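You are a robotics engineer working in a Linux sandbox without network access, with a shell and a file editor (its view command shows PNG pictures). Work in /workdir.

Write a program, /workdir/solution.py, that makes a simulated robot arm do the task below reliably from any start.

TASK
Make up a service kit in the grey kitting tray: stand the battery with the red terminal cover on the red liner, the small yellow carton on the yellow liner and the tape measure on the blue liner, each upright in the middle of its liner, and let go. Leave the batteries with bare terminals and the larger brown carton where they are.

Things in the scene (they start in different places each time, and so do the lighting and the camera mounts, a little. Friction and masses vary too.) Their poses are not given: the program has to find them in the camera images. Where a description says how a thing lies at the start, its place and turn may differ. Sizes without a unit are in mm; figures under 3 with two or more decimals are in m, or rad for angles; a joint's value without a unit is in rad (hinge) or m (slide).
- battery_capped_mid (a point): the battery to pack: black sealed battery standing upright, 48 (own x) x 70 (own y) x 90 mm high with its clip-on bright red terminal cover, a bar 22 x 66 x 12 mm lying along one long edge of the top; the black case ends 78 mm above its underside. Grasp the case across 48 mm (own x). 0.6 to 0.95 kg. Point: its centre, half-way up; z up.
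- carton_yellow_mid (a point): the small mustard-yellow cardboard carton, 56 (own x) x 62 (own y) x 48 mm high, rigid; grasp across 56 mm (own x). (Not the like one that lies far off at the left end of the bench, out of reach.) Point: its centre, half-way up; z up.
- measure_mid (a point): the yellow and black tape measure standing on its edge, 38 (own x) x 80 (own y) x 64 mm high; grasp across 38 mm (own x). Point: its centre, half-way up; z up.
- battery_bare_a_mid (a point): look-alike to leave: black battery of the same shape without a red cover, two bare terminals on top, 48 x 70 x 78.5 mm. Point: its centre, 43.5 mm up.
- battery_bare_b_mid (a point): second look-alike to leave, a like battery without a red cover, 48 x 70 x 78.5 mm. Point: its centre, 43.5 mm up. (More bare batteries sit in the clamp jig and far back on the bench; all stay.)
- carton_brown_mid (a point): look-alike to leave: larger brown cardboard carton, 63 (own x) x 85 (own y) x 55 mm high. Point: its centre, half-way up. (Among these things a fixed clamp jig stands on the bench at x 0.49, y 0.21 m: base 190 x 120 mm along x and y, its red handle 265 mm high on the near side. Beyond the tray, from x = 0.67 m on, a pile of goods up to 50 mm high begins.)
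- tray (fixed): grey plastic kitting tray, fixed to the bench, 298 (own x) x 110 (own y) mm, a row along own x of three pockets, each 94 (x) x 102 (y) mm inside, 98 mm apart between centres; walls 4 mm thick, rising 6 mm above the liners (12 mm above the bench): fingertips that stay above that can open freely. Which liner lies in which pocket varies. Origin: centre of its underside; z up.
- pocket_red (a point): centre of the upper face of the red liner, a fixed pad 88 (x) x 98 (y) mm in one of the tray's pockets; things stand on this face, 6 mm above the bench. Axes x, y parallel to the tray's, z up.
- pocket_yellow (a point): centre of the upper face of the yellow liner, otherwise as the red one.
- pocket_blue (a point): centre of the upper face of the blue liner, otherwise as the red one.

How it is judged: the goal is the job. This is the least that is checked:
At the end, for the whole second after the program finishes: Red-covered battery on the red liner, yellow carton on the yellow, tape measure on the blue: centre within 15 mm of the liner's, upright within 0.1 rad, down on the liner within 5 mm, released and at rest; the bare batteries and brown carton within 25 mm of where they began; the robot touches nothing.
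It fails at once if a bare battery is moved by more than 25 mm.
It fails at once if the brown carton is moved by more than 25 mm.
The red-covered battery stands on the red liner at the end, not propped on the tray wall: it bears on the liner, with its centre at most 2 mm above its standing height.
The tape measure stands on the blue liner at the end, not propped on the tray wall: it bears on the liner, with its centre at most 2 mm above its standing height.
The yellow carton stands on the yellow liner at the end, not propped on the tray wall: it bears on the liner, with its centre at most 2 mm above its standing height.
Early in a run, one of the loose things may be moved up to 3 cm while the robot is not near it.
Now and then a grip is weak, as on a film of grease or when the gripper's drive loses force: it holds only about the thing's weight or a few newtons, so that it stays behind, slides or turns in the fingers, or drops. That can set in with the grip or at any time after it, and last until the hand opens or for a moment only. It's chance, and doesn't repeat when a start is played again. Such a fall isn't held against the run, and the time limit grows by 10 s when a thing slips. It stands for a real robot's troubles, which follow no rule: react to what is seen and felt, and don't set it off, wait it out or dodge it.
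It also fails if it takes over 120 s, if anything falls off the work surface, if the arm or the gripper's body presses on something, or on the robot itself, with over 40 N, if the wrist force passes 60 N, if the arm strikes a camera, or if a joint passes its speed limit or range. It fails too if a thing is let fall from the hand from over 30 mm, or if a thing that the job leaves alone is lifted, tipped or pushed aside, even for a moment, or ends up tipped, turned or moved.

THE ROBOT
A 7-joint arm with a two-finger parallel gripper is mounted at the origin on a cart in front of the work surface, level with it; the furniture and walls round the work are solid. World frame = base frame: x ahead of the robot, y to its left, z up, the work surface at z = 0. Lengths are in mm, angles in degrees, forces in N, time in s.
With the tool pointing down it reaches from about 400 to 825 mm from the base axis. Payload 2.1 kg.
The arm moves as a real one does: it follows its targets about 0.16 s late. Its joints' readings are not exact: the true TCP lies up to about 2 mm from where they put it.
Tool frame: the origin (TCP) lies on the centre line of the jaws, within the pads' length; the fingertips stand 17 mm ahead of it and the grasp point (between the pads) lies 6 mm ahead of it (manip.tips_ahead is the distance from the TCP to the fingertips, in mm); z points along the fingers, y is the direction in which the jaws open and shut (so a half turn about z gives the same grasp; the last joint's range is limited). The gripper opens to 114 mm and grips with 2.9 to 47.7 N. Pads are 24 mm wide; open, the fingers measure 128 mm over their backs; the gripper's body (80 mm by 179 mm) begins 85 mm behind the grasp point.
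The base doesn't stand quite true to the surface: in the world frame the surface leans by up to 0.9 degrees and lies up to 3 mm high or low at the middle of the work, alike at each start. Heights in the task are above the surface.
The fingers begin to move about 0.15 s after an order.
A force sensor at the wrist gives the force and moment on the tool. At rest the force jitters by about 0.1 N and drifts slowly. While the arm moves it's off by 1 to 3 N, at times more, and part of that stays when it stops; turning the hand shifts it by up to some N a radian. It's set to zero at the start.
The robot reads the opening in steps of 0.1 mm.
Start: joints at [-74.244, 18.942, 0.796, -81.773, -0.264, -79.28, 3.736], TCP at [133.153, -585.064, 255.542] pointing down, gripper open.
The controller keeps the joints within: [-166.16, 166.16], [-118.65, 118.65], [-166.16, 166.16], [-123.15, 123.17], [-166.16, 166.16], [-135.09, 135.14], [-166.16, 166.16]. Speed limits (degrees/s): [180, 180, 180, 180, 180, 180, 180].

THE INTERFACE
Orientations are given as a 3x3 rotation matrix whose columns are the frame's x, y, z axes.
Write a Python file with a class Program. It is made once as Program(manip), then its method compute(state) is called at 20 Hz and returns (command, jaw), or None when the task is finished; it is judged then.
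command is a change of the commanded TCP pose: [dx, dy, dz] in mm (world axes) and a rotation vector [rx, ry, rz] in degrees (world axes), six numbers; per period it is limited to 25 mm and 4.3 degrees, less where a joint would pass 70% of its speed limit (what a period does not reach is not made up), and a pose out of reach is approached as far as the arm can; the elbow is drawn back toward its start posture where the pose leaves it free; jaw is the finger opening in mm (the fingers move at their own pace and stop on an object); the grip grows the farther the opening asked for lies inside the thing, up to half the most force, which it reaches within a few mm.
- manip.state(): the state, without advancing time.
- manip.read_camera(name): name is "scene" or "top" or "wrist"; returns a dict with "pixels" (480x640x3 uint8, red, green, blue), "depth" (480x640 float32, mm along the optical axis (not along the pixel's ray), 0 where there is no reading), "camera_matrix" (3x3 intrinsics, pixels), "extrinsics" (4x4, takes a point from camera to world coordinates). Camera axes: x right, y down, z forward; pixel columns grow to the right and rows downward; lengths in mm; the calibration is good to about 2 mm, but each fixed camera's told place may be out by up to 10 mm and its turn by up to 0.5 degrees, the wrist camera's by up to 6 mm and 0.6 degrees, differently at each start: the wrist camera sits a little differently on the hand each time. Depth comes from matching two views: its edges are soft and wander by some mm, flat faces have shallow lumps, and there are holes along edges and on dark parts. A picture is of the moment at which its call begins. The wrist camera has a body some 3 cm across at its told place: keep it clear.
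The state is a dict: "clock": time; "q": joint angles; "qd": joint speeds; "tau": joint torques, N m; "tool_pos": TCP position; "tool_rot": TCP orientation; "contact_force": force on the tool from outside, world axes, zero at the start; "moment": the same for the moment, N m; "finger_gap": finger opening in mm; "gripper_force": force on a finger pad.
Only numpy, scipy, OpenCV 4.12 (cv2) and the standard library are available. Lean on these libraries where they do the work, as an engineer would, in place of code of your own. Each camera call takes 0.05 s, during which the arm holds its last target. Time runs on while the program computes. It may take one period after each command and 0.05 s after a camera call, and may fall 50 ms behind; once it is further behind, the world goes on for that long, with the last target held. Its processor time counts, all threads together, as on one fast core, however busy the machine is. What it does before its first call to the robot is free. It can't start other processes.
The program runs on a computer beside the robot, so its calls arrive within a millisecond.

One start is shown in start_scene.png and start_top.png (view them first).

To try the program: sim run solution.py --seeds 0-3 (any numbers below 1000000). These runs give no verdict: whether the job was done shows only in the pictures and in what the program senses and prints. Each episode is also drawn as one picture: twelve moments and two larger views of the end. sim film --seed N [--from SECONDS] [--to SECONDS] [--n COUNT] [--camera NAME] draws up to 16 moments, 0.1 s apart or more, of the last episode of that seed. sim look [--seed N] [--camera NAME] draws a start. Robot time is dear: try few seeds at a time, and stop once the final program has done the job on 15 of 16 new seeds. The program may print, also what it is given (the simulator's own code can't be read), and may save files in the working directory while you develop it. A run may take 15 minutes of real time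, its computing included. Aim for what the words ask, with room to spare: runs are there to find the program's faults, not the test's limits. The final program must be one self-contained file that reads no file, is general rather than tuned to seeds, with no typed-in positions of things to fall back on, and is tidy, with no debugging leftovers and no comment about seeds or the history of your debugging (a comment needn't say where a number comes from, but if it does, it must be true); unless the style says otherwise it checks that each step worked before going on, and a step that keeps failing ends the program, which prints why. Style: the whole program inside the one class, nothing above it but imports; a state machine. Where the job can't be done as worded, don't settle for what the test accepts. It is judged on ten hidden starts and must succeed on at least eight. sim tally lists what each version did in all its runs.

View /workdir/start_scene.png

View /workdir/start_top.png

```bash
cd /workdir; ls -la; sim --help; sim run --help; sim look --help; sim film --help; nproc; python3 -V
```

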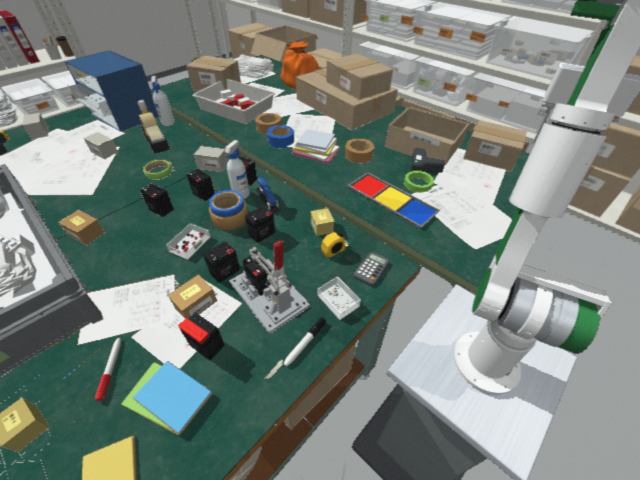

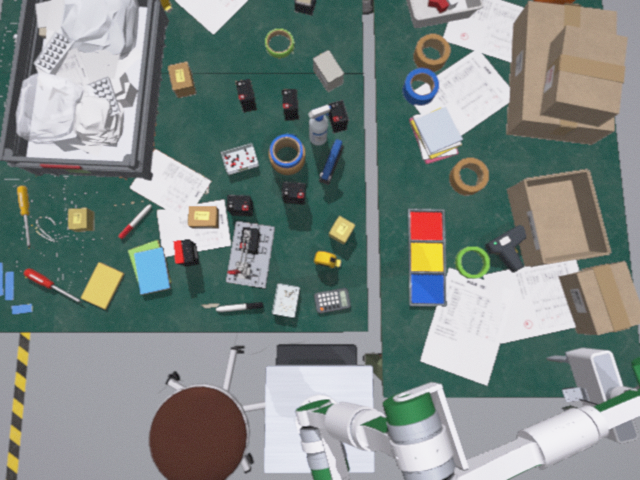

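```text
total 980
drwxr-xr-x  3 agent agent   4096 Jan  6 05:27 .
drwxr-xr-x 23 root  root    4096 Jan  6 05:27 ..
drwxr-xr-x  2 agent agent   4096 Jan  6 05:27 pics
-rw-r--r--  1 agent agent 486212 Jan  1  1970 start_scene.png
-rw-r--r--  1 agent agent 502083 Jan  1  1970 start_top.png
usage: sim [-h] {run,look,film,tally} ...

positional arguments:
  {run,look,film,tally}

options:
  -h, --help            show this help message and exit
usage: sim run [-h] [--seeds SEEDS] [--film] program

positional arguments:
  program

options:
  -h, --help     show this help message and exit
  --seeds SEEDS
  --film
usage: sim look [-h] [--seed SEED] [--camera CAMERA]

options:
  -h, --help       show this help message and exit
  --seed SEED
  --camera CAMERA
usage: sim film [-h] [--seed SEED] [--from START] [--to STOP] [--n N]
                [--camera CAMERA]

options:
  -h, --help       show this help message and exit
  --seed SEED
  --from START
  --to STOP
  --n N
  --camera CAMERA
4
Python 3.13.15
```

```bash
cd /workdir; mkdir -p d; cat > cap.py <<'E'
import numpy as np, pickle, time, os
class Program:
    def __init__(s,m):
        s.m=m
        print([a for a in dir(m) if not a.startswith('_')], m.tips_ahead)
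    def compute(s,st):
        d={n:s.m.read_camera(n) for n in ('scene','top','wrist')}
        d['st']=st
        print(st)
        for n in ('scene','top','wrist'): print(n,d[n]['camera_matrix'],d[n]['extrinsics'])
        pickle.dump(d,open('d/start_%d.pkl'%int(time.time()*1000),'wb'))
        return None
E
time sim run cap.py --seeds 0-5 | cut -c1-300 | head -120; ls d pics
```

```text
seed 0: ran (1.45 s)
  peaks (forces smoothed over 0.04 s; joint_speed as a share of its limit): {'wrist_N': 0.02, 'joint_speed': 0.0}
  printed:
    ['MotionError', 'read_camera', 'state', 'tips_ahead'] 17.0
    {'clock': 0.0, 'q': array([-74.2175843 ,  18.94206458,   0.99671656, -82.02437845,
            -0.25872228, -79.08374251,   3.83739533]), 'qd': array([-0.04828431, -0.0364272 , -0.02855887, -0.01795848,  0.02706462,
            0.04837869,  0.00854825]), 'tau': array([ -0.0647774 , -24.31341455,  -0.89006737,  10.10242256,
            -0.60815431,  -0.04119075,   0.0476015 ]), 'tool_pos': array([ 135.20891866, -584.11458856,  253.47978199]), 'tool_rot': array([[ 2.23880074e-01, -9.74616263e-01,  9.23382018e-04],
           [-9.74616279e-01, -2.23878996e-01,  1.14156671e-03],
           [-9.05863642e-04, -1.15551719e-03, -9.99998922e-01]]), 'contact_force': array([0., 0., 0.]), 'moment': array([-0.00229625, -0.0014853 , -0.00345393]), 'gripper_force': 0.0, 'finger_gap': 113.50500000000001}
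    scene [[333.54064208   0.         320.97434044]
     [  0.         333.54064208 241.38125926]
     [  0.           0.           1.        ]] [[-7.73361204e-01 -4.27046779e-01  4.68554690e-01  3.91908060e+01]
     [-6.33729178e-01  5.40935949e-01 -5.52969825e-01  4.95772675e+02]
     [-1.73140928e-02 -7.24582188e-01 -6.88970881e-01  6.83177058e+02]
     [ 0.00000000e+00  0.00000000e+00  0.00000000e+00  1.00000000e+00]]
    top [[441.66048639   0.         313.94971538]
     [  0.         441.66048639 246.36763736]
     [  0.           0.           1.        ]] [[-2.54581577e-04 -9.90886247e-01  1.34701078e-01  3.26351723e+02]
     [-9.99902733e-01 -1.62614906e-03 -1.38520462e-02  4.14511261e+01]
     [ 1.39448461e-02 -1.34691502e-01 -9.90789453e-01  1.36055050e+03]
     [ 0.00000000e+00  0.00000000e+00  0.00000000e+00  1.00000000e+00]]
    wrist [[422.36653465   0.         321.80045847]
     [  0.         422.36653465 238.675928  ]
     [  0.           0.           1.        ]] [[-9.74443294e-01 -2.17044723e-01 -5.78952119e-02  1.68705967e+02]
     [-2.24632279e-01  9.40623742e-01  2.54494234e-01 -6.55655776e+02]
     [-7.79019839e-04  2.60995333e-01 -9.65339748e-01  4.15223529e+02]
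     [ 0.00000000e+00  0.00000000e+00  0.00000000e+00  1.00000000e+00]]
seed 1: ran (1.45 s)
  peaks (forces smoothed over 0.04 s; joint_speed as a share of its limit): {'wrist_N': 0.02, 'joint_speed': 0.0}
  printed:
    ['MotionError', 'read_camera', 'state', 'tips_ahead'] 17.0
    {'clock': 0.0, 'q': array([-74.21691794,  18.94267527,   0.99578726, -82.02504174,
            -0.25853405, -79.08197995,   3.83607822]), 'qd': array([-0.04267192, -0.02217374,  0.04466563,  0.01524413,  0.03188233,
            0.01924602,  0.01954395]), 'tau': array([ -0.05979809, -24.2763638 ,  -0.87225572,  10.14652734,
            -0.57514996,  -0.02696066,   0.04702139]), 'tool_pos': array([ 135.20931766, -584.11911539,  253.46864811]), 'tool_rot': array([[ 2.23898281e-01, -9.74612080e-01,  9.24055922e-04],
           [-9.74612105e-01, -2.23897212e-01,  1.13295215e-03],
           [-8.97295302e-04, -1.15426212e-03, -9.99998931e-01]]), 'contact_force': array([0., 0., 0.]), 'moment': array([ 0.00340837, -0.0077982 ,  0.00230718]), 'gripper_force': 0.0, 'finger_gap': 113.50500000000001}
    scene [[333.54064208   0.         320.97434044]
     [  0.         333.54064208 241.38125926]
     [  0.           0.           1.        ]] [[-7.34142974e-01 -4.64863366e-01  4.94910239e-01  5.71010892e+01]
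     [-6.78988001e-01  5.05903672e-01 -5.32012001e-01  5.15310912e+02]
     [-3.06401704e-03 -7.26610986e-01 -6.87042274e-01  6.81902988e+02]
     [ 0.00000000e+00  0.00000000e+00  0.00000000e+00  1.00000000e+00]]
    top [[441.66048639   0.         313.94971538]
     [  0.         441.66048639 246.36763736]
     [  0.           0.           1.        ]] [[-1.91308053e-02 -9.93677133e-01  1.10633482e-01  3.21235413e+02]
     [-9.99716799e-01  1.74449428e-02 -1.61862996e-02  3.21766655e+01]
     [ 1.41539611e-02 -1.10911807e-01 -9.93729458e-01  1.35296752e+03]
     [ 0.00000000e+00  0.00000000e+00  0.00000000e+00  1.00000000e+00]]
    wrist [[422.36653465   0.         321.80045847]
     [  0.         422.36653465 238.675928  ]
     [  0.           0.           1.        ]] [[-9.74443294e-01 -2.17044723e-01 -5.78952119e-02  1.68707307e+02]
     [-2.24632279e-01  9.40623742e-01  2.54494234e-01 -6.55655558e+02]
     [-7.79019839e-04  2.60995333e-01 -9.65339748e-01  4.15219093e+02]
     [ 0.00000000e+00  0.00000000e+00  0.00000000e+00  1.00000000e+00]]
seed 2: ran (1.45 s)
  peaks (forces smoothed over 0.04 s; joint_speed as a share of its limit): {'wrist_N': 0.02, 'joint_speed': 0.0}
  printed:
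    ['MotionError', 'read_camera', 'state', 'tips_ahead'] 17.0
    {'clock': 0.0, 'q': array([-74.21602102,  18.94269807,   0.99621583, -82.02444059,
            -0.25925903, -79.08144535,   3.83652231]), 'qd': array([ 0.01402088, -0.00686054,  0.02622738, -0.04593879,  0.02714443,
           -0.00033729,  0.00768005]), 'tau': array([-6.54458091e-02, -2.43103722e+01, -9.27631008e-01,  1.01020184e+01,
           -5.98003855e-01, -3.86761679e-02,  7.52524719e-03]), 'tool_pos': array([ 135.22089338, -584.12478119,  253.47326758]), 'tool_rot': array([[ 2.23915152e-01, -9.74608207e-01,  9.20075580e-04],
           [-9.74608247e-01, -2.23914112e-01,  1.11144934e-03],
           [-8.77209740e-04, -1.14558360e-03, -9.99998959e-01]]), 'contact_force': array([0., 0., 0.]), 'moment': array([ 0.00085839,  0.00447826, -0.00243903]), 'gripper_force': 0.0, 'finger_gap': 113.50500000000001}
    scene [[333.54064208   0.         320.97434044]
     [  0.         333.54064208 241.38125926]
     [  0.           0.           1.        ]] [[-7.45154163e-01 -4.61750270e-01  4.81177682e-01  3.32112228e+01]
     [-6.66890942e-01  5.14508045e-01 -5.39015717e-01  4.98752077e+02]
     [ 1.32086494e-03 -7.22542843e-01 -6.91324884e-01  6.87724337e+02]
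     [ 0.00000000e+00  0.00000000e+00  0.00000000e+00  1.00000000e+00]]
    top [[441.66048639   0.         313.94971538]
     [  0.         441.66048639 246.36763736]
     [  0.           0.           1.        ]] [[-2.98609576e-02 -9.90660091e-01  1.33044755e-01  3.10775080e+02]
     [-9.99543918e-01  2.89952995e-02 -8.43966007e-03  2.31497427e+01]
     [ 4.50316189e-03 -1.33236092e-01 -9.91074097e-01  1.38634508e+03]
     [ 0.00000000e+00  0.00000000e+00  0.00000000e+00  1.00000000e+00]]
    wrist [[422.36653465   0.         321.80045847]
     [  0.         422.36653465 238.675928  ]
     [  0.           0.           1.        ]] [[-9.74443294e-01 -2.17044723e-01 -5.78952119e-02  1.68710149e+02]
     [-2.24632279e-01  9.40623742e-01  2.54494234e-01 -6.55659734e+02]
     [-7.79019839e-04  2.60995333e-01 -9.65339748e-01  4.15213838e+02]
     [ 0.00000000e+00  0.00000000e+00  0.00000000e+00  1.00000000e+00]]
seed 3: ran (1.45 s)
  peaks (forces smoothed over 0.04 s; joint_speed as a share of its limit): {'wrist_N': 0.02, 'joint_speed': 0.0}
  printed:
    ['MotionError', 'read_camera', 'state', 'tips_ahead'] 17.0
    {'clock': 0.0, 'q': array([-74.21666731,  18.94257817,   0.99555028, -82.02451631,
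            -0.2576372 , -79.08233107,   3.83673243]), 'qd': array([-0.00601301,  0.00071423, -0.0043472 , -0.03700269,  0.00855002,
           -0.03323919,  0.00267499]), 'tau': array([-2.78296305e-02, -2.42945502e+01, -9.08287214e-01,  1.00681817e+01,
           -5.98967108e-01, -1.71709772e-02,  5.47540384e-02]), 'tool_pos': array([ 135.21476096, -584.1188883 ,  253.47330709]), 'tool_rot': array([[ 2.23884671e-01, -9.74615192e-01,  9.38810436e-04],
           [-9.74615235e-01, -2.23883590e-01,  1.13247737e-03],
           [-8.93545399e-04, -1.16852328e-03, -9.99998918e-01]]), 'contact_force': array([0., 0., 0.]), 'moment': array([-0.00226842, -0.00315352, -0.00482227]), 'gripper_force': 0.0, 'finger_gap': 113.50500000000001}
    scene [[333.54064208   0.         320.97434044]
     [  0.         333.54064208 241.38125926]
     [  0.           0.           1.        ]] [[-7.28157125e-01 -4.82719760e-01  4.86588979e-01  4.40334163e+01]
     [-6.85110363e-01  4.91603132e-01 -5.37540836e-01  5.11387148e+02]
     [ 2.02729176e-02 -7.24781342e-01 -6.88680634e-01  6.92200332e+02]
     [ 0.00000000e+00  0.00000000e+00  0.00000000e+00  1.00000000e+00]]
    top [[441.66048639   0.         313.94971538]
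     [  0.         441.66048639 246.36763736]
     [  0.           0.           1.        ]] [[-1.23212071e-02 -9.92942775e-01  1.17952678e-01  3.25601996e+02]
     [-9.99869747e-01  1.10046962e-02 -1.18061639e-02  2.29003595e+01]
     [ 1.04248117e-02 -1.18082781e-01 -9.92949032e-01  1.38052678e+03]
     [ 0.00000000e+00  0.00000000e+00  0.00000000e+00  1.00000000e+00]]
    wrist [[422.36653465   0.         321.80045847]
     [  0.         422.36653465 238.675928  ]
     [  0.           0.           1.        ]] [[-9.74443294e-01 -2.17044723e-01 -5.78952119e-02  1.68707318e+02]
     [-2.24632279e-01  9.40623742e-01  2.54494234e-01 -6.55657590e+02]
     [-7.79019839e-04  2.60995333e-01 -9.65339748e-01  4.15220798e+02]
     [ 0.00000000e+00  0.00000000e+00  0.00000000e+00  1.00000000e+00]]
seed 4: ran (1.45 s)
  peaks (forces smoothed over 0.04 s; joint_speed as a share of its limit): {'wrist_N': 0.02, 'joint_speed': 0.0}
  printed:
    ['MotionError', 'read_camera', 'state', 'tips_ahead'] 17.0
    {'clock': 0.0, 'q': array([-74.2167609 ,  18.94270332,   0.99602767, -82.023982  ,
            -0.25839504, -79.08237649,   3.83528639]), 'qd': array([-0.02100095, -0.03757552, -0.01439307, -0.0089068 ,  0.02326997,
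           -0.01757484,  0.00257547]), 'tau': array([-5.21495006e-02, -2.43403575e+01, -9.21826764e-01,  1.01088131e+01,
           -6.15821958e-01,  1.01004032e-02, -1.45029467e-03]), 'tool_pos': array([ 135.21548064, -584.12337195,  253.47633644]), 'tool_rot': array([[ 2.23917752e-01, -9.74607600e-01,  9.30832069e-04],
d:
start_1799213348555.pkl
start_1799213348596.pkl
start_1799213348604.pkl
start_1799213348657.pkl
start_1799213352530.pkl
start_1799213352533.pkl

pics:

real	0m10.131s
user	0m0.026s
sys	0m0.006s
```

```bash
cd /workdir; cat > v.py <<'E'
import pickle,glob,numpy as np,cv2
def cloud(c):
    K=c['camera_matrix'];T=c['extrinsics'];z=c['depth']
    v,u=np.mgrid[:480,:640]
    P=np.stack([(u-K[0,2])/K[0,0]*z,(v-K[1,2])/K[1,1]*z,z],-1)
    return P@T[:3,:3].T+T[:3,3]
if __name__=='__main__':
  fs=sorted(glob.glob('d/start*.pkl'))
  rows=[]
  for f in fs:
    d=pickle.load(open(f,'rb'));c=d['top']
    W=cloud(c)
    h=cv2.applyColorMap(np.clip((W[...,2]+20)*255/140,0,255).astype('u1'),cv2.COLORMAP_TURBO);h[c['depth']==0]=0
    rows.append(np.hstack([cv2.resize(x[130:340,130:500],None,fx=2.4,fy=2.4,interpolation=cv2.INTER_CUBIC if i==0 else 0) for i,x in enumerate((c['pixels'][...,::-1],h))]))
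  cv2.imwrite('a.png',np.vstack(rows[:3]));cv2.imwrite('b.png',np.vstack(rows[3:]))
  c=d['scene'];W=cloud(c)
  h=cv2.applyColorMap(np.clip((W[...,2]+20)*255/140,0,255).astype('u1'),cv2.COLORMAP_TURBO);h[c['depth']==0]=0
  cv2.imwrite('c.png',np.vstack([np.hstack([c['pixels'][...,::-1],h]),np.hstack([d['wrist']['pixels'][...,::-1],d['top']['pixels'][...,::-1]])]))
E
python3 v.py
```

View /workdir/a.png

View /workdir/b.png

View /workdir/c.png

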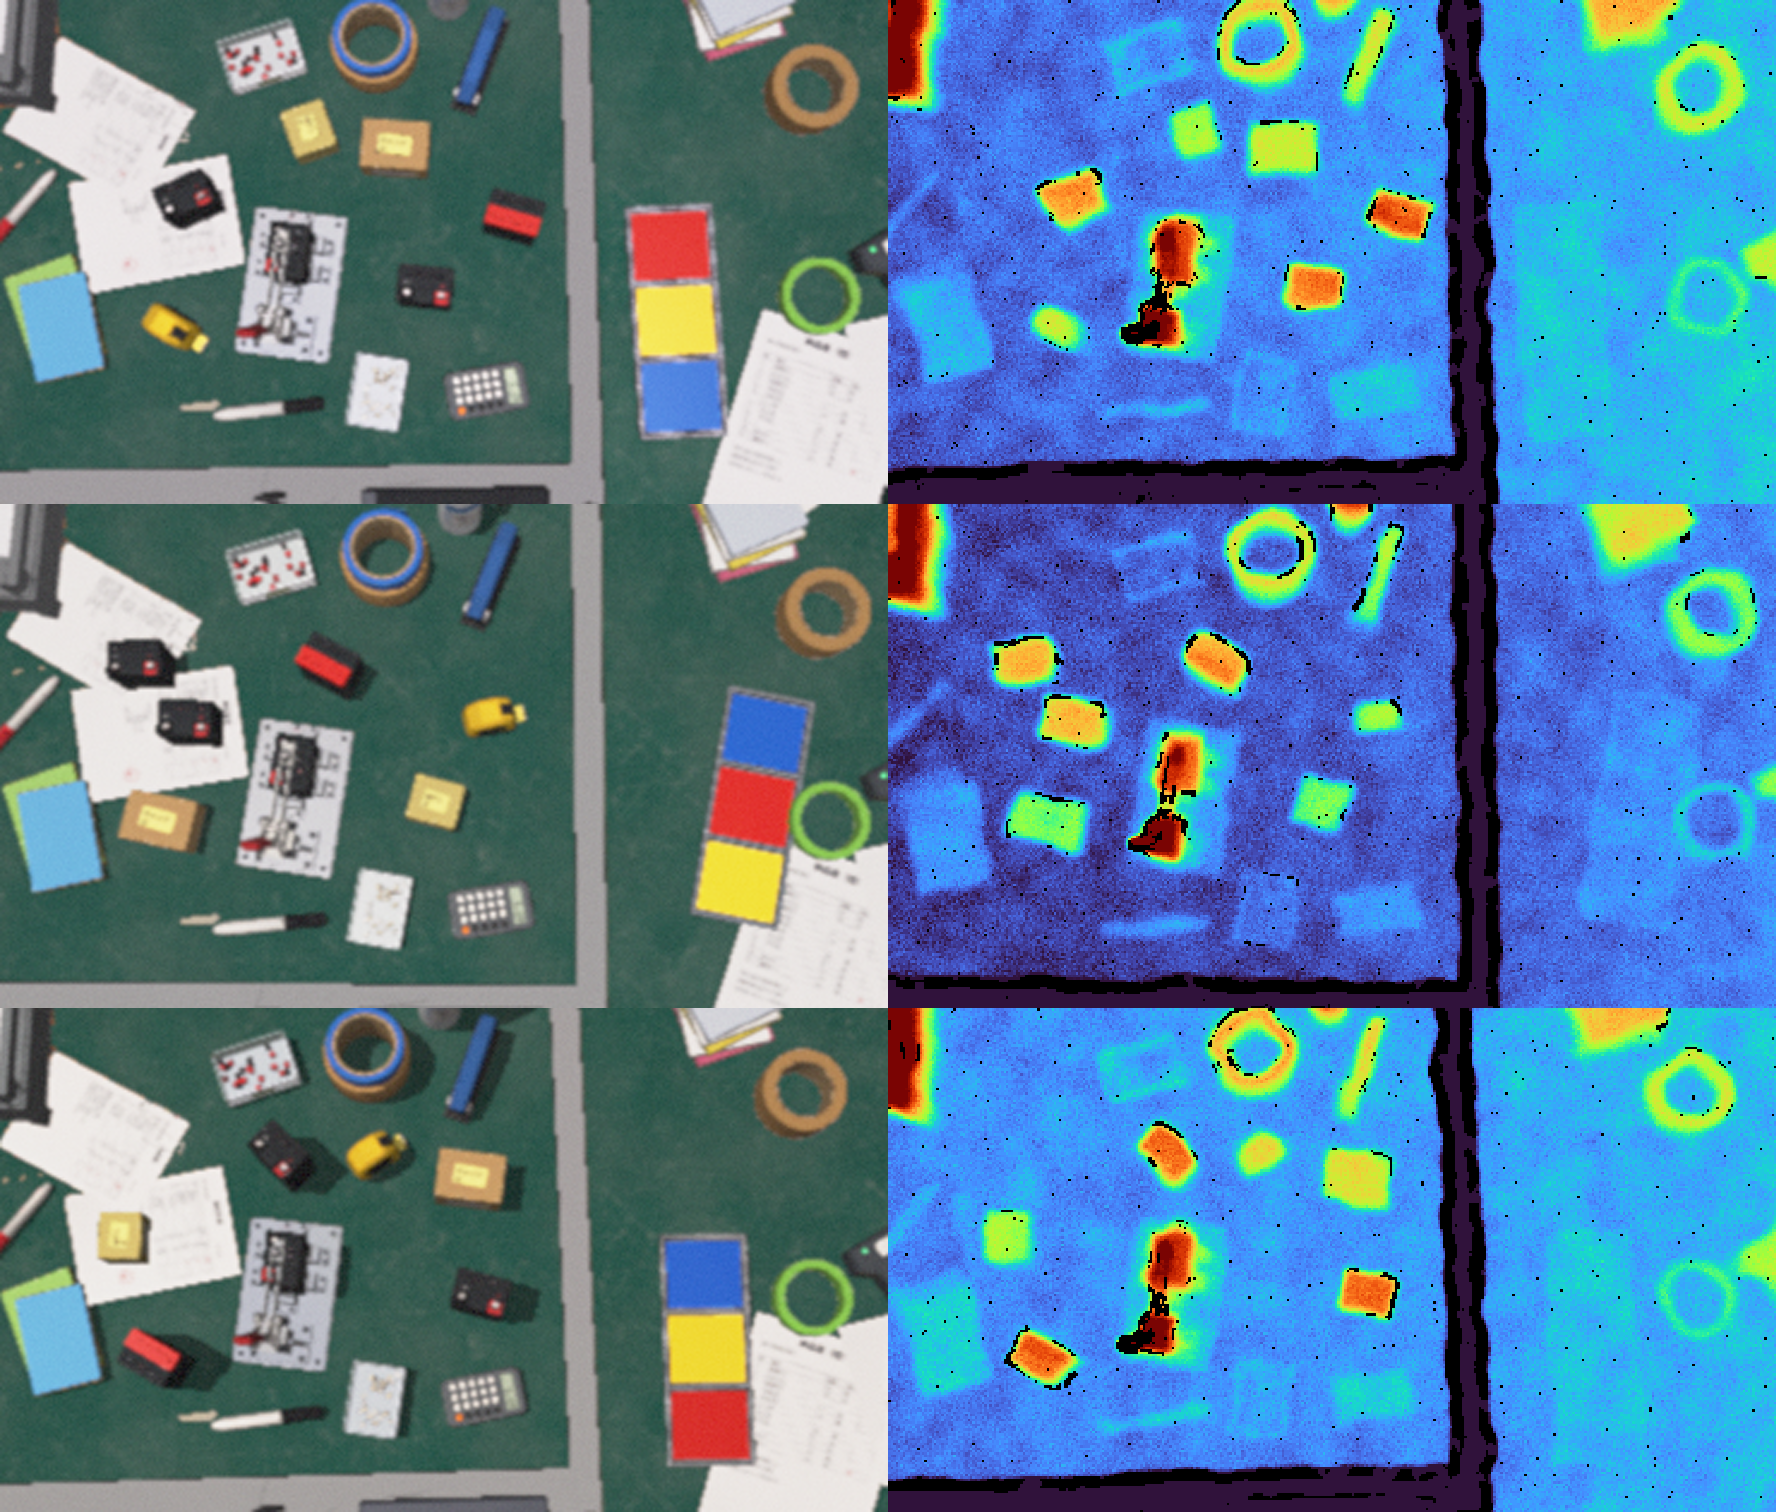

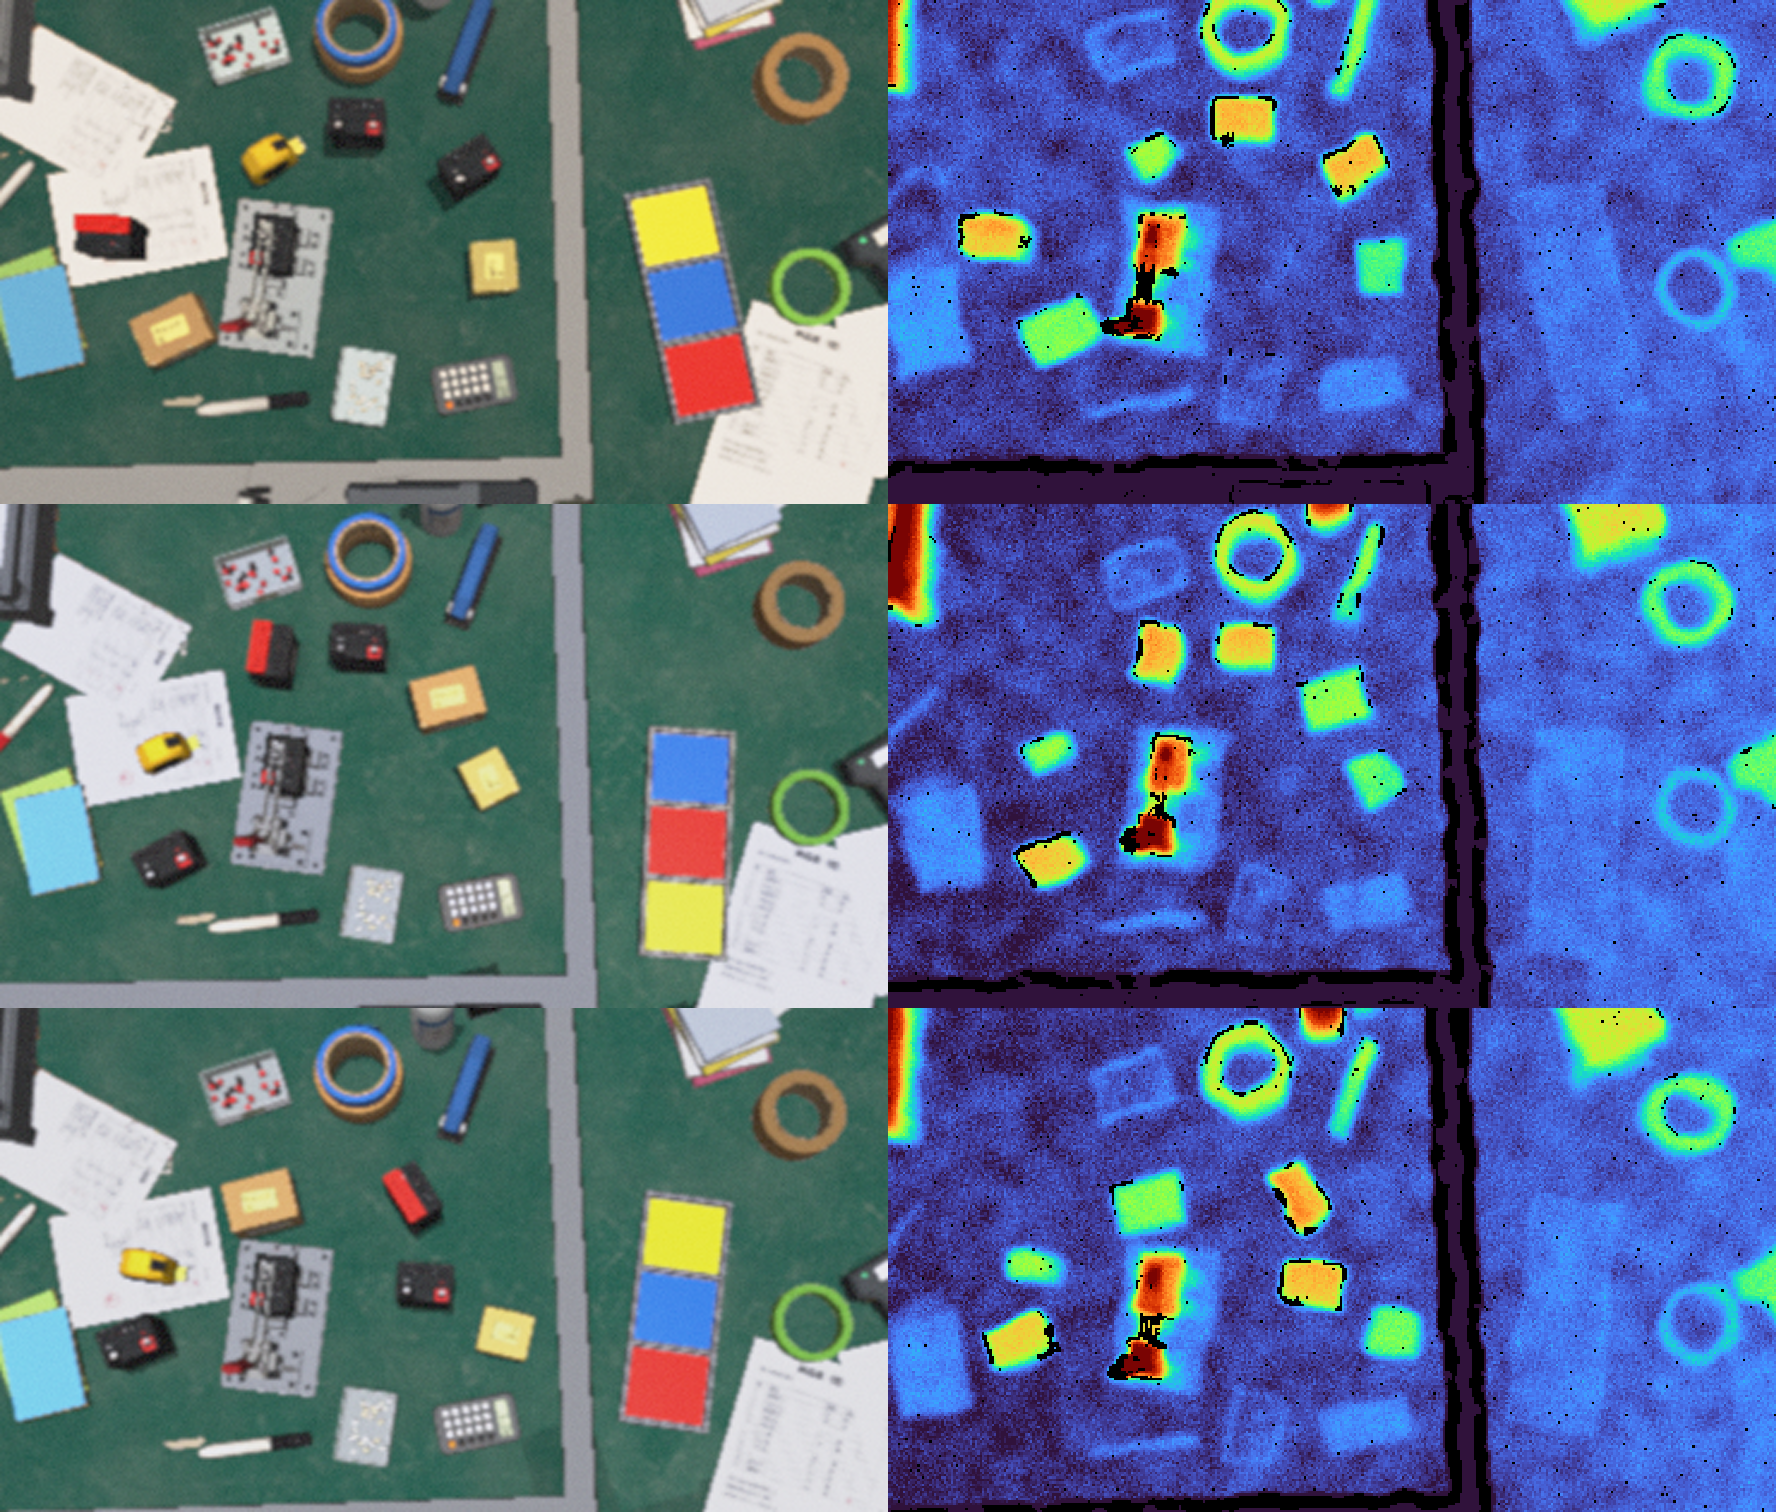

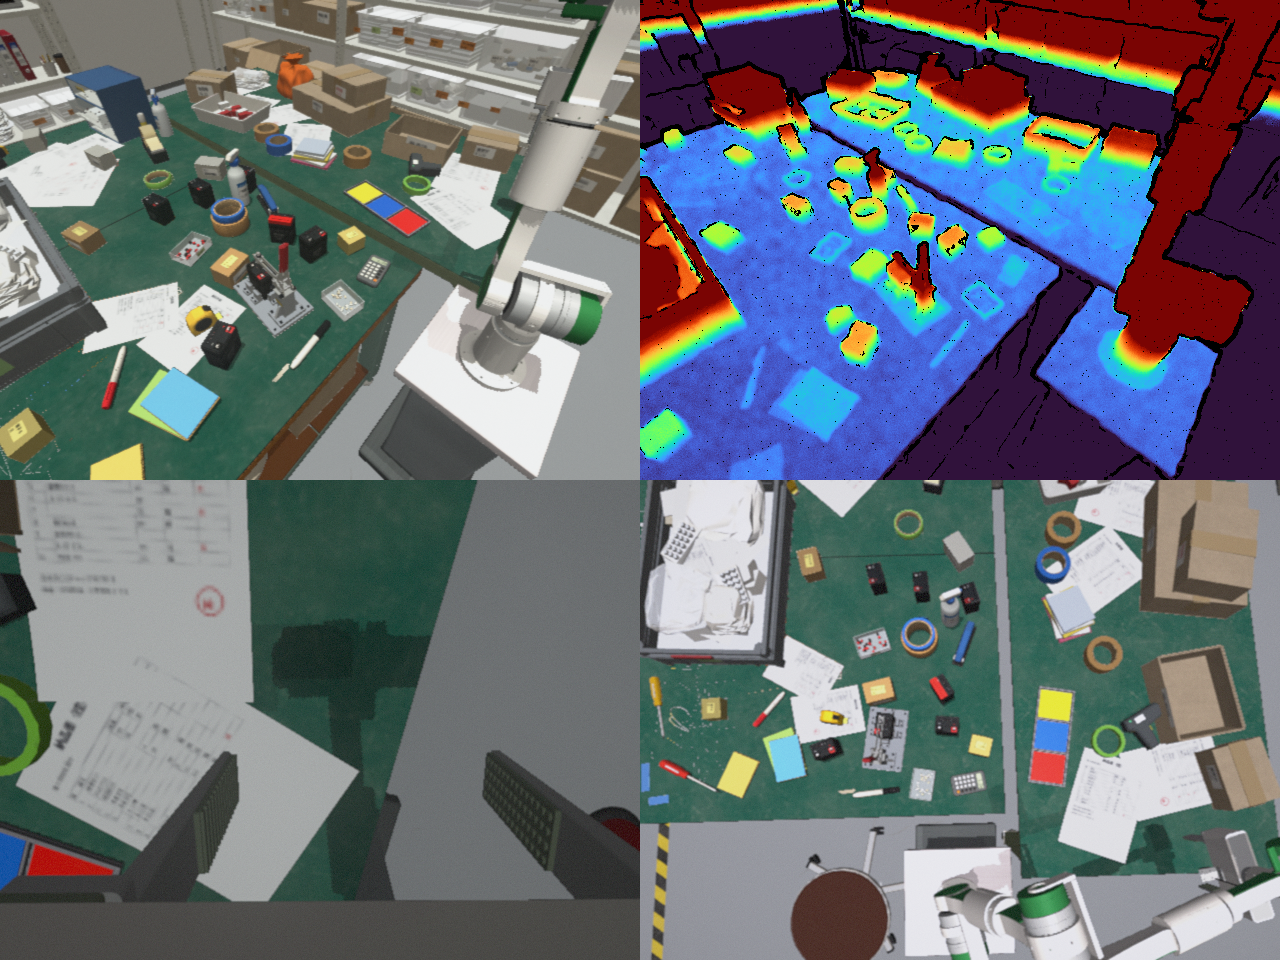

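```bash
cd /workdir; cat > v2.py <<'E'
import pickle,glob,numpy as np,cv2
from v import cloud
from scipy import ndimage as ni
fs=sorted(glob.glob('d/start*.pkl'))
rows=[]
for f in fs:
    d=pickle.load(open(f,'rb'));row=[]
    for n in('top','scene'):
        c=d[n];W=cloud(c);ok=c['depth']>0
        P=W[ok];C=c['pixels'][ok]
        m=(P[:,0]>250)&(P[:,0]<900)&(abs(P[:,1])<650)&(P[:,2]<400)
        P=P[m];C=C[m]
        hsv=cv2.cvtColor(C[None],cv2.COLOR_RGB2HSV)[0]
        g=(hsv[:,0]>65)&(hsv[:,0]<95)&(abs(P[:,2])<25)
        A=np.c_[P[g,0]-550,P[g,1],np.ones(g.sum())];co=np.linalg.lstsq(A,P[g,2],rcond=None)[0]
        h=P[:,2]-np.c_[P[:,0]-550,P[:,1],np.ones(len(P))]@co
        t=(h>200)&(P[:,0]<600)&(P[:,1]>0)
        print(n,co.round(4),'handle',P[t].min(0).round() if t.any() else 0,P[t].max(0).round() if t.any() else 0)
        H=np.full((131,261),-50.);np.maximum.at(H,(((900-P[:,0])/5).astype(int),((650-P[:,1])/5).astype(int)),h)
        im=cv2.applyColorMap(np.clip((H+10)*255/200,0,255).astype('u1'),cv2.COLORMAP_TURBO);im[H<-40]=0
        im=cv2.resize(im,None,fx=3,fy=3,interpolation=0)
        for x in range(300,900,100): cv2.line(im,(0,(900-x)*3//5),(783,(900-x)*3//5),(255,255,255),1)
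        for y in range(-600,700,100): cv2.line(im,((650-y)*3//5,0),((650-y)*3//5,400),(255,255,255) if y else (0,0,255),1)
        for r in(400,825):cv2.circle(im,(390,540),r*3//5,(255,0,255),1)
        row.append(im)
    rows.append(np.hstack(row))
cv2.imwrite('a.png',np.vstack(rows[2:6]))
E
python3 v2.py
```

View /workdir/a.png

```text
top [ 0.006  -0.018   4.9722] handle [407. 219. 240.] [407. 224. 242.]
scene [ 0.0116 -0.0167 -1.4371] handle [402. 207. 193.] [436. 237. 255.]
top [ 0.0055 -0.0118 -4.9593] handle [416. 222. 193.] [424. 241. 237.]
scene [ 0.0031 -0.0056 -2.2667] handle [396. 184. 196.] [431. 228. 259.]
top [ 0.0101 -0.0096  7.9639] handle [411. 227. 242.] [412. 230. 247.]
scene [ 9.0000e-03 -4.9000e-03 -7.9911e+00] handle [396. 208. 190.] [441. 242. 250.]
top [ 5.2000e-03 -6.1000e-03 -8.2721e+00] handle [400. 232. 190.] [408. 246. 234.]
scene [ 9.8000e-03 -8.1000e-03 -8.7222e+00] handle [405. 195. 190.] [439. 232. 250.]
top [ 5.6000e-03 -1.2300e-02 -8.1459e+00] handle [410. 218. 190.] [420. 230. 225.]
scene [ 0.0057 -0.0161 -2.0544] handle [407. 203. 194.] [439. 234. 259.]
top [ 4.3000e-03 -1.2100e-02 -8.6008e+00] handle [399. 220. 191.] [410. 229. 237.]
scene [ 0.0046 -0.0136  2.1139] handle [397. 203. 198.] [423. 235. 261.]
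```

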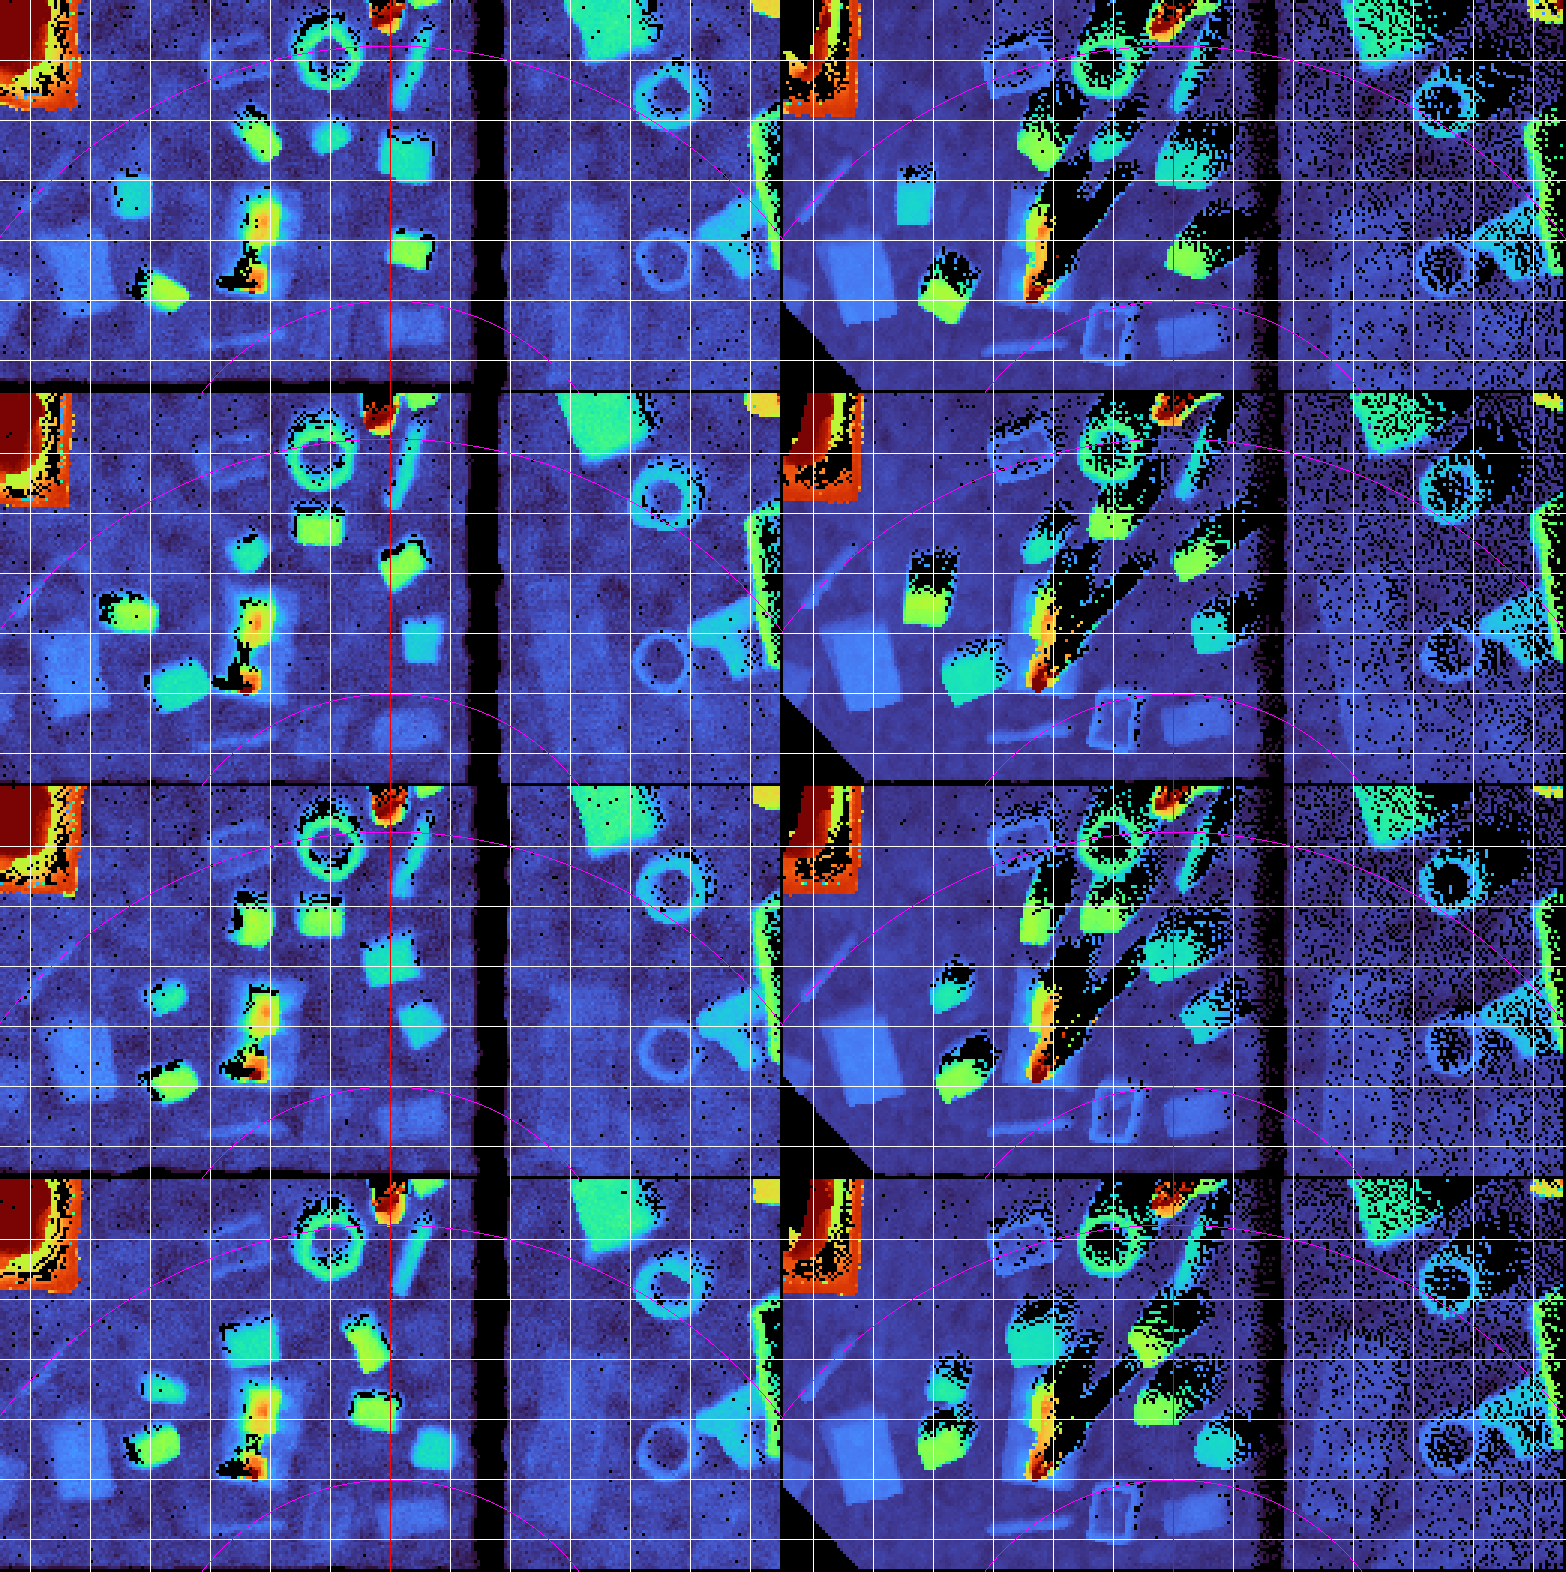

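```bash
cd /workdir; cat > cap2.py <<'E'
import numpy as np, pickle, time, cv2
from scipy.spatial.transform import Rotation as Ro
def cloud(c):
    K=c['camera_matrix'];T=c['extrinsics'];z=c['depth']
    v,u=np.mgrid[:480,:640]
    P=np.stack([(u-K[0,2])/K[0,0]*z,(v-K[1,2])/K[1,1]*z,z],-1)
    return P@T[:3,:3].T+T[:3,3]
def Rd(y):
    y=np.radians(y);c,s=np.cos(y),np.sin(y);return np.array([[c,s,0],[s,-c,0],[0,0,-1.]])
class Program:
    def __init__(s,m): s.m=m;s.g=s.run();s.log=[];s.shots=[];s.jaw=114
    def compute(s,st):
        s.st=st
        c=next(s.g,None)
        if c is not None: s.log.append((st,c))
        return c
    def move(s,p,yaw,v=300):
        p=np.array(p,float);p0=s.st['tool_pos'];R0=s.st['tool_rot'];y0=np.degrees(np.arctan2(R0[1,0],R0[0,0]))
        T=max(np.linalg.norm(p-p0)/v,abs(yaw-y0)/50,.4);n=int(T*1.5*20);pp=p0;RR=R0
        for i in range(1,n+1):
            t=i/n;t=t*t*(3-2*t);q=p0+(p-p0)*t;R=Rd(y0+(yaw-y0)*t)
            yield np.r_[q-pp,Ro.from_matrix(R@RR.T).as_rotvec(degrees=True)],s.jaw
            pp=q;RR=R
        for i in range(10): yield np.zeros(6),s.jaw
        print(round(s.st['clock'],1),p.round(),(s.st['tool_pos']-p).round(2),s.st['q'].round(),s.st['contact_force'].round(1))
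    def shot(s,n): s.shots.append((n,s.m.read_camera('wrist'),s.m.state()))
    def run(s):
        c=s.m.read_camera('top');sc=s.m.read_camera('scene');W=cloud(c);H,S,V=cv2.split(cv2.cvtColor(c['pixels'],cv2.COLOR_RGB2HSV))
        r=np.hypot(W[...,0],W[...,1]);ok=(c['depth']>0)&(r<800)&(W[...,0]>350);z=W[...,2]
        def big(m):
            n,l,st,_=cv2.connectedComponentsWithStats((m&ok).astype('u1'));return np.median(W[l==1+st[1:,4].argmax()],0)
        red=((H<6)|(H>172))&(S>150);ye=(H>20)&(H<35)
        T={'bat':big(red&(z>55)&(z<110)),'tape':big(ye&(S>185)&(z>25)),'cart':big(ye&(S>80)&(S<170)&(z>25)),'tray':big((H>100)&(H<120)&(S>150)&(z<30)&(W[...,1]<-200))}
        print(T)
        yield from s.move([*s.st['tool_pos'][:2],320],-77)
        yield from s.move([480,-330,320],-90); s.shot('tray_hi')
        yield from s.move([480,-330,200],-90); s.shot('tray_lo')
        yield from s.move([480,-330,200],0); s.shot('tray_lo0')
        yield from s.move([480,-330,200],90); s.shot('tray_lo90')
        yield from s.move([480,-330,320],90)
        for n in('bat','tape','cart'):
            p=T[n]
            yield from s.move([p[0],p[1],320],90); s.shot(n+'_hi')
            yield from s.move([p[0],p[1],175],90); s.shot(n+'_lo')
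            yield from s.move([p[0],p[1],320],90)
        for j in(80,50,20,0):
            s.jaw=j
            for i in range(20): yield np.zeros(6),s.jaw
            s.shot('jaw%d'%j)
        pickle.dump(dict(top=c,scene=sc,shots=s.shots,log=s.log),open('d/w_%d.pkl'%int(time.time()*1000),'wb'))
E
time sim run cap2.py --seeds 2-4 | cut -c1-300; ls d pics
```

```text
seed 2: ran (33.95 s)
  peaks (forces smoothed over 0.04 s; joint_speed as a share of its limit): {'wrist_N': 1.15, 'joint_speed': 0.29}
  printed:
    {'bat': array([416.88101735, 366.18817308,  87.24958587]), 'tape': array([665.96319623, 102.00246862,  59.97542751]), 'cart': array([570.64263723, 420.85530708,  50.93694154]), 'tray': array([ 503.39062945, -329.56737397,   16.34120686])}
    1.2 [ 135. -584.  320.] [-2.13 -0.83  1.99] [-75.  18.   1. -75.  -1. -87.   4.] [-0.3 -0.1 -0. ]
    3.9 [ 480. -330.  320.] [-1.81 -2.44  0.12] [-38.  15.   9. -79.  -2. -87.  61.] [-0.3 -0.2  0.4]
    5.0 [ 480. -330.  200.] [2.26 2.17 0.55] [-35.  18.   5. -90.  -2. -72.  61.] [-0.1 -0.3 -0.3]
    8.2 [ 480. -330.  200.] [-1.42  0.72 -1.33] [-37.  17.   8. -91.  -3. -72. -29.] [-0.1  1.2  0.3]
    11.4 [ 480. -330.  200.] [ 0.36 -0.18  1.08] [ -38.   17.    9.  -91.   -3.  -72. -118.] [-1.7  1.   0.1]
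    12.6 [ 480. -330.  320.] [ 0.61 -0.34 -1.03] [ -36.   15.    7.  -79.   -2.  -87. -119.] [-1.8  0.8 -0.2]
    16.5 [417. 366. 320.] [ 0.66 -0.81  0.71] [ 29.  10.  19. -85.  -3. -86. -42.] [-1.6  0.9 -0.1]
    17.8 [417. 366. 175.] [-0.62  0.7   0.15] [ 36.  15.  11. -97.  -3. -68. -42.] [-2.1  1.1 -0.5]
    19.0 [417. 366. 320.] [-0.07  0.01 -0.81] [ 39.  12.   8. -83.  -2. -86. -44.] [-1.9  1.3 -0.4]
    21.3 [666. 102. 320.] [0.16 0.63 0.8 ] [ 11.  28.   1. -61.  -0. -91. -78.] [-2.2  1.7 -0.1]
    22.6 [666. 102. 175.] [ 0.24 -1.35  0.42] [ 11.  30.   1. -76.  -0. -74. -78.] [-1.8  0.9 -0.2]
    23.8 [666. 102. 320.] [-0.47  0.85 -1.52] [ 10.  27.   3. -62.  -1. -91. -77.] [-1.8  1.1  0.4]
    25.9 [571. 421. 320.] [ 1.45 -1.87  1.02] [ 35.  32.   9. -55.  -5. -94. -48.] [-1.9  1.2 -0.1]
    27.2 [571. 421. 175.] [-0.99  2.    0.57] [ 36.  34.   6. -70.  -3. -76. -49.] [-2.   1.  -0.2]
    28.4 [571. 421. 320.] [-0.49 -0.1  -1.69] [ 36.  32.   7. -55.  -4. -94. -49.] [-1.9  1.4 -0. ]
seed 3: ran (32.12 s, 0.07 s of it while the program computed)
  peaks (forces smoothed over 0.04 s; joint_speed as a share of its limit): {'wrist_N': 1.16, 'joint_speed': 0.29}
  printed:
    {'bat': array([552.15761367, -78.88155676,  94.59367859]), 'tape': array([432.79208802, 354.67798223,  48.21897958]), 'cart': array([679.60366274, 177.40991337,  47.00678267]), 'tray': array([ 363.62377054, -299.81217499,   15.34891274])}
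    1.2 [ 135. -584.  320.] [-2.13 -0.84  1.99] [-75.  18.   1. -75.  -1. -87.   4.] [ 0.2 -0.2 -0.4]
    3.9 [ 480. -330.  320.] [-1.81 -2.44  0.12] [-38.  15.   9. -79.  -2. -87.  61.] [-0.1 -0.4 -0.2]
    5.0 [ 480. -330.  200.] [2.23 2.16 0.55] [-35.  18.   5. -90.  -2. -72.  61.] [-0.2 -0.2 -0.5]
    8.2 [ 480. -330.  200.] [-1.39  0.73 -1.32] [-37.  17.   8. -91.  -3. -72. -29.] [-1.4 -0.2 -0.4]
    11.4 [ 480. -330.  200.] [ 0.27 -0.1   0.99] [ -38.   17.    9.  -91.   -3.  -72. -118.] [-1.4 -1.1 -0.5]
    12.6 [ 480. -330.  320.] [ 0.71 -0.42 -0.95] [ -36.   15.    7.  -79.   -2.  -87. -119.] [-1.6 -1.5 -0.2]
    14.3 [552. -79. 320.] [-1.12 -4.67  0.77] [-13.  11.  10. -83.  -2. -86. -92.] [-1.2 -1.9 -0.4]
    15.6 [552. -79. 175.] [1.63 4.72 0.45] [ -8.  16.   6. -96.  -2. -68. -93.] [-1.3 -1.  -0.6]
    16.9 [552. -79. 320.] [-0.67 -0.45 -1.34] [ -8.  12.   4. -82.  -1. -86. -94.] [-1.5 -1.2 -0.6]
    19.6 [433. 355. 320.] [ 2.   -2.41  0.78] [ 32.  11.  13. -83.  -3. -86. -44.] [-0.7 -1.  -0.4]
    20.8 [433. 355. 175.] [-1.62  3.48  0.47] [ 37.  16.   7. -96.  -2. -68. -45.] [-1.3 -1.5 -0.4]
    22.1 [433. 355. 320.] [-0.27 -0.75 -1.24] [ 39.  12.   5. -82.  -1. -86. -46.] [-1.2 -1.1 -0.5]
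    24.1 [680. 177. 320.] [0.08 0.53 1.16] [ 16.  31.   3. -55.  -2. -93. -72.] [-1.3 -1.1  0.1]
    25.3 [680. 177. 175.] [ 0.42 -1.    0.09] [ 16.  33.   2. -71.  -1. -76. -71.] [-1.4 -1.  -0. ]
    26.6 [680. 177. 320.] [-0.56  0.62 -1.4 ] [ 15.  31.   5. -56.  -2. -93. -71.] [-1.5 -1.2 -0.2]
seed 4: ran (32.9 s)
  peaks (forces smoothed over 0.04 s; joint_speed as a share of its limit): {'wrist_N': 1.09, 'joint_speed': 0.29}
  printed:
    {'bat': array([611.87119358,  45.47406531,  79.21033035]), 'tape': array([544.57276263, 374.34254549,  42.93836432]), 'cart': array([443.62769485, -74.28298414,  38.80542342]), 'tray': array([ 4.71752270e+02, -2.96455018e+02,  1.91983822e-01])}
    1.2 [ 135. -584.  320.] [-2.12 -0.83  1.99] [-75.  18.   1. -75.  -1. -87.   4.] [ 0.4  0.1 -0.2]
    3.9 [ 480. -330.  320.] [-1.81 -2.45  0.12] [-38.  15.   9. -79.  -2. -87.  61.] [-0.2  0.7  0.2]
    5.0 [ 480. -330.  200.] [2.22 2.16 0.54] [-35.  18.   5. -90.  -2. -72.  61.] [-0.1  0.6  0.1]
    8.2 [ 480. -330.  200.] [-1.38  0.73 -1.31] [-37.  17.   8. -91.  -3. -72. -29.] [ 3.1 -0.9 -0.3]
    11.4 [ 480. -330.  200.] [ 0.24 -0.1   0.93] [ -38.   17.    9.  -91.   -3.  -72. -118.] [ 4.   2.4 -0. ]
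    12.6 [ 480. -330.  320.] [ 0.73 -0.42 -0.92] [ -36.   15.    7.  -79.   -2.  -87. -119.] [ 4.4  2.2 -0.2]
    15.0 [612.  45. 320.] [-0.24 -4.63  0.73] [ -2.  18.  12. -74.  -4. -88. -79.] [ 4.   1.8 -0. ]
    16.2 [612.  45. 175.] [0.67 4.75 0.48] [  2.  22.   7. -88.  -3. -70. -80.] [ 3.6  2.1 -0. ]
    17.5 [612.  45. 320.] [-0.45 -0.62 -1.4 ] [  3.  19.   6. -74.  -2. -88. -81.] [4.3 2.3 0.1]
    19.6 [545. 374. 320.] [ 2.65 -4.18  1.06] [ 31.  24.  11. -65.  -5. -90. -49.] [4.3 2.  0. ]
    20.9 [545. 374. 175.] [-2.27  4.96  0.45] [ 33.  28.   7. -79.  -3. -73. -50.] [4.  2.  0.3]
    22.1 [545. 374. 320.] [-0.62  0.16 -1.65] [ 34.  25.   7. -65.  -3. -90. -50.] [ 4.4  2.4 -0.1]
    24.9 [444. -74. 320.] [ 0.81 -0.3   1.04] [  7.   2. -12. -94.   0. -84. -95.] [ 4.   2.4 -0.1]
    26.1 [444. -74. 175.] [-0.28 -0.02  0.42] [   5.    6.  -10. -109.    1.  -65.  -96.] [4.3 2.5 0.3]
    27.4 [444. -74. 320.] [-0.45 -0.1  -1.16] [  3.   1.  -8. -95.   0. -84. -95.] [ 4.1  2.3 -0.1]
seed 2 drawn, picture: /workdir/pics/film_9_2.png
seed 3 drawn, picture: /workdir/pics/film_9_3.png
seed 4 drawn, picture: /workdir/pics/film_9_4.png
3 run
d:
start_1799213348555.pkl
start_1799213348596.pkl
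start_1799213348604.pkl
start_1799213348657.pkl
start_1799213352530.pkl
start_1799213352533.pkl
w_1799213464491.pkl
w_1799213466210.pkl
w_1799213466756.pkl

pics:
film_9_2.png
film_9_3.png
film_9_4.png

real	0m29.306s
user	0m0.028s
sys	0m0.002s
```

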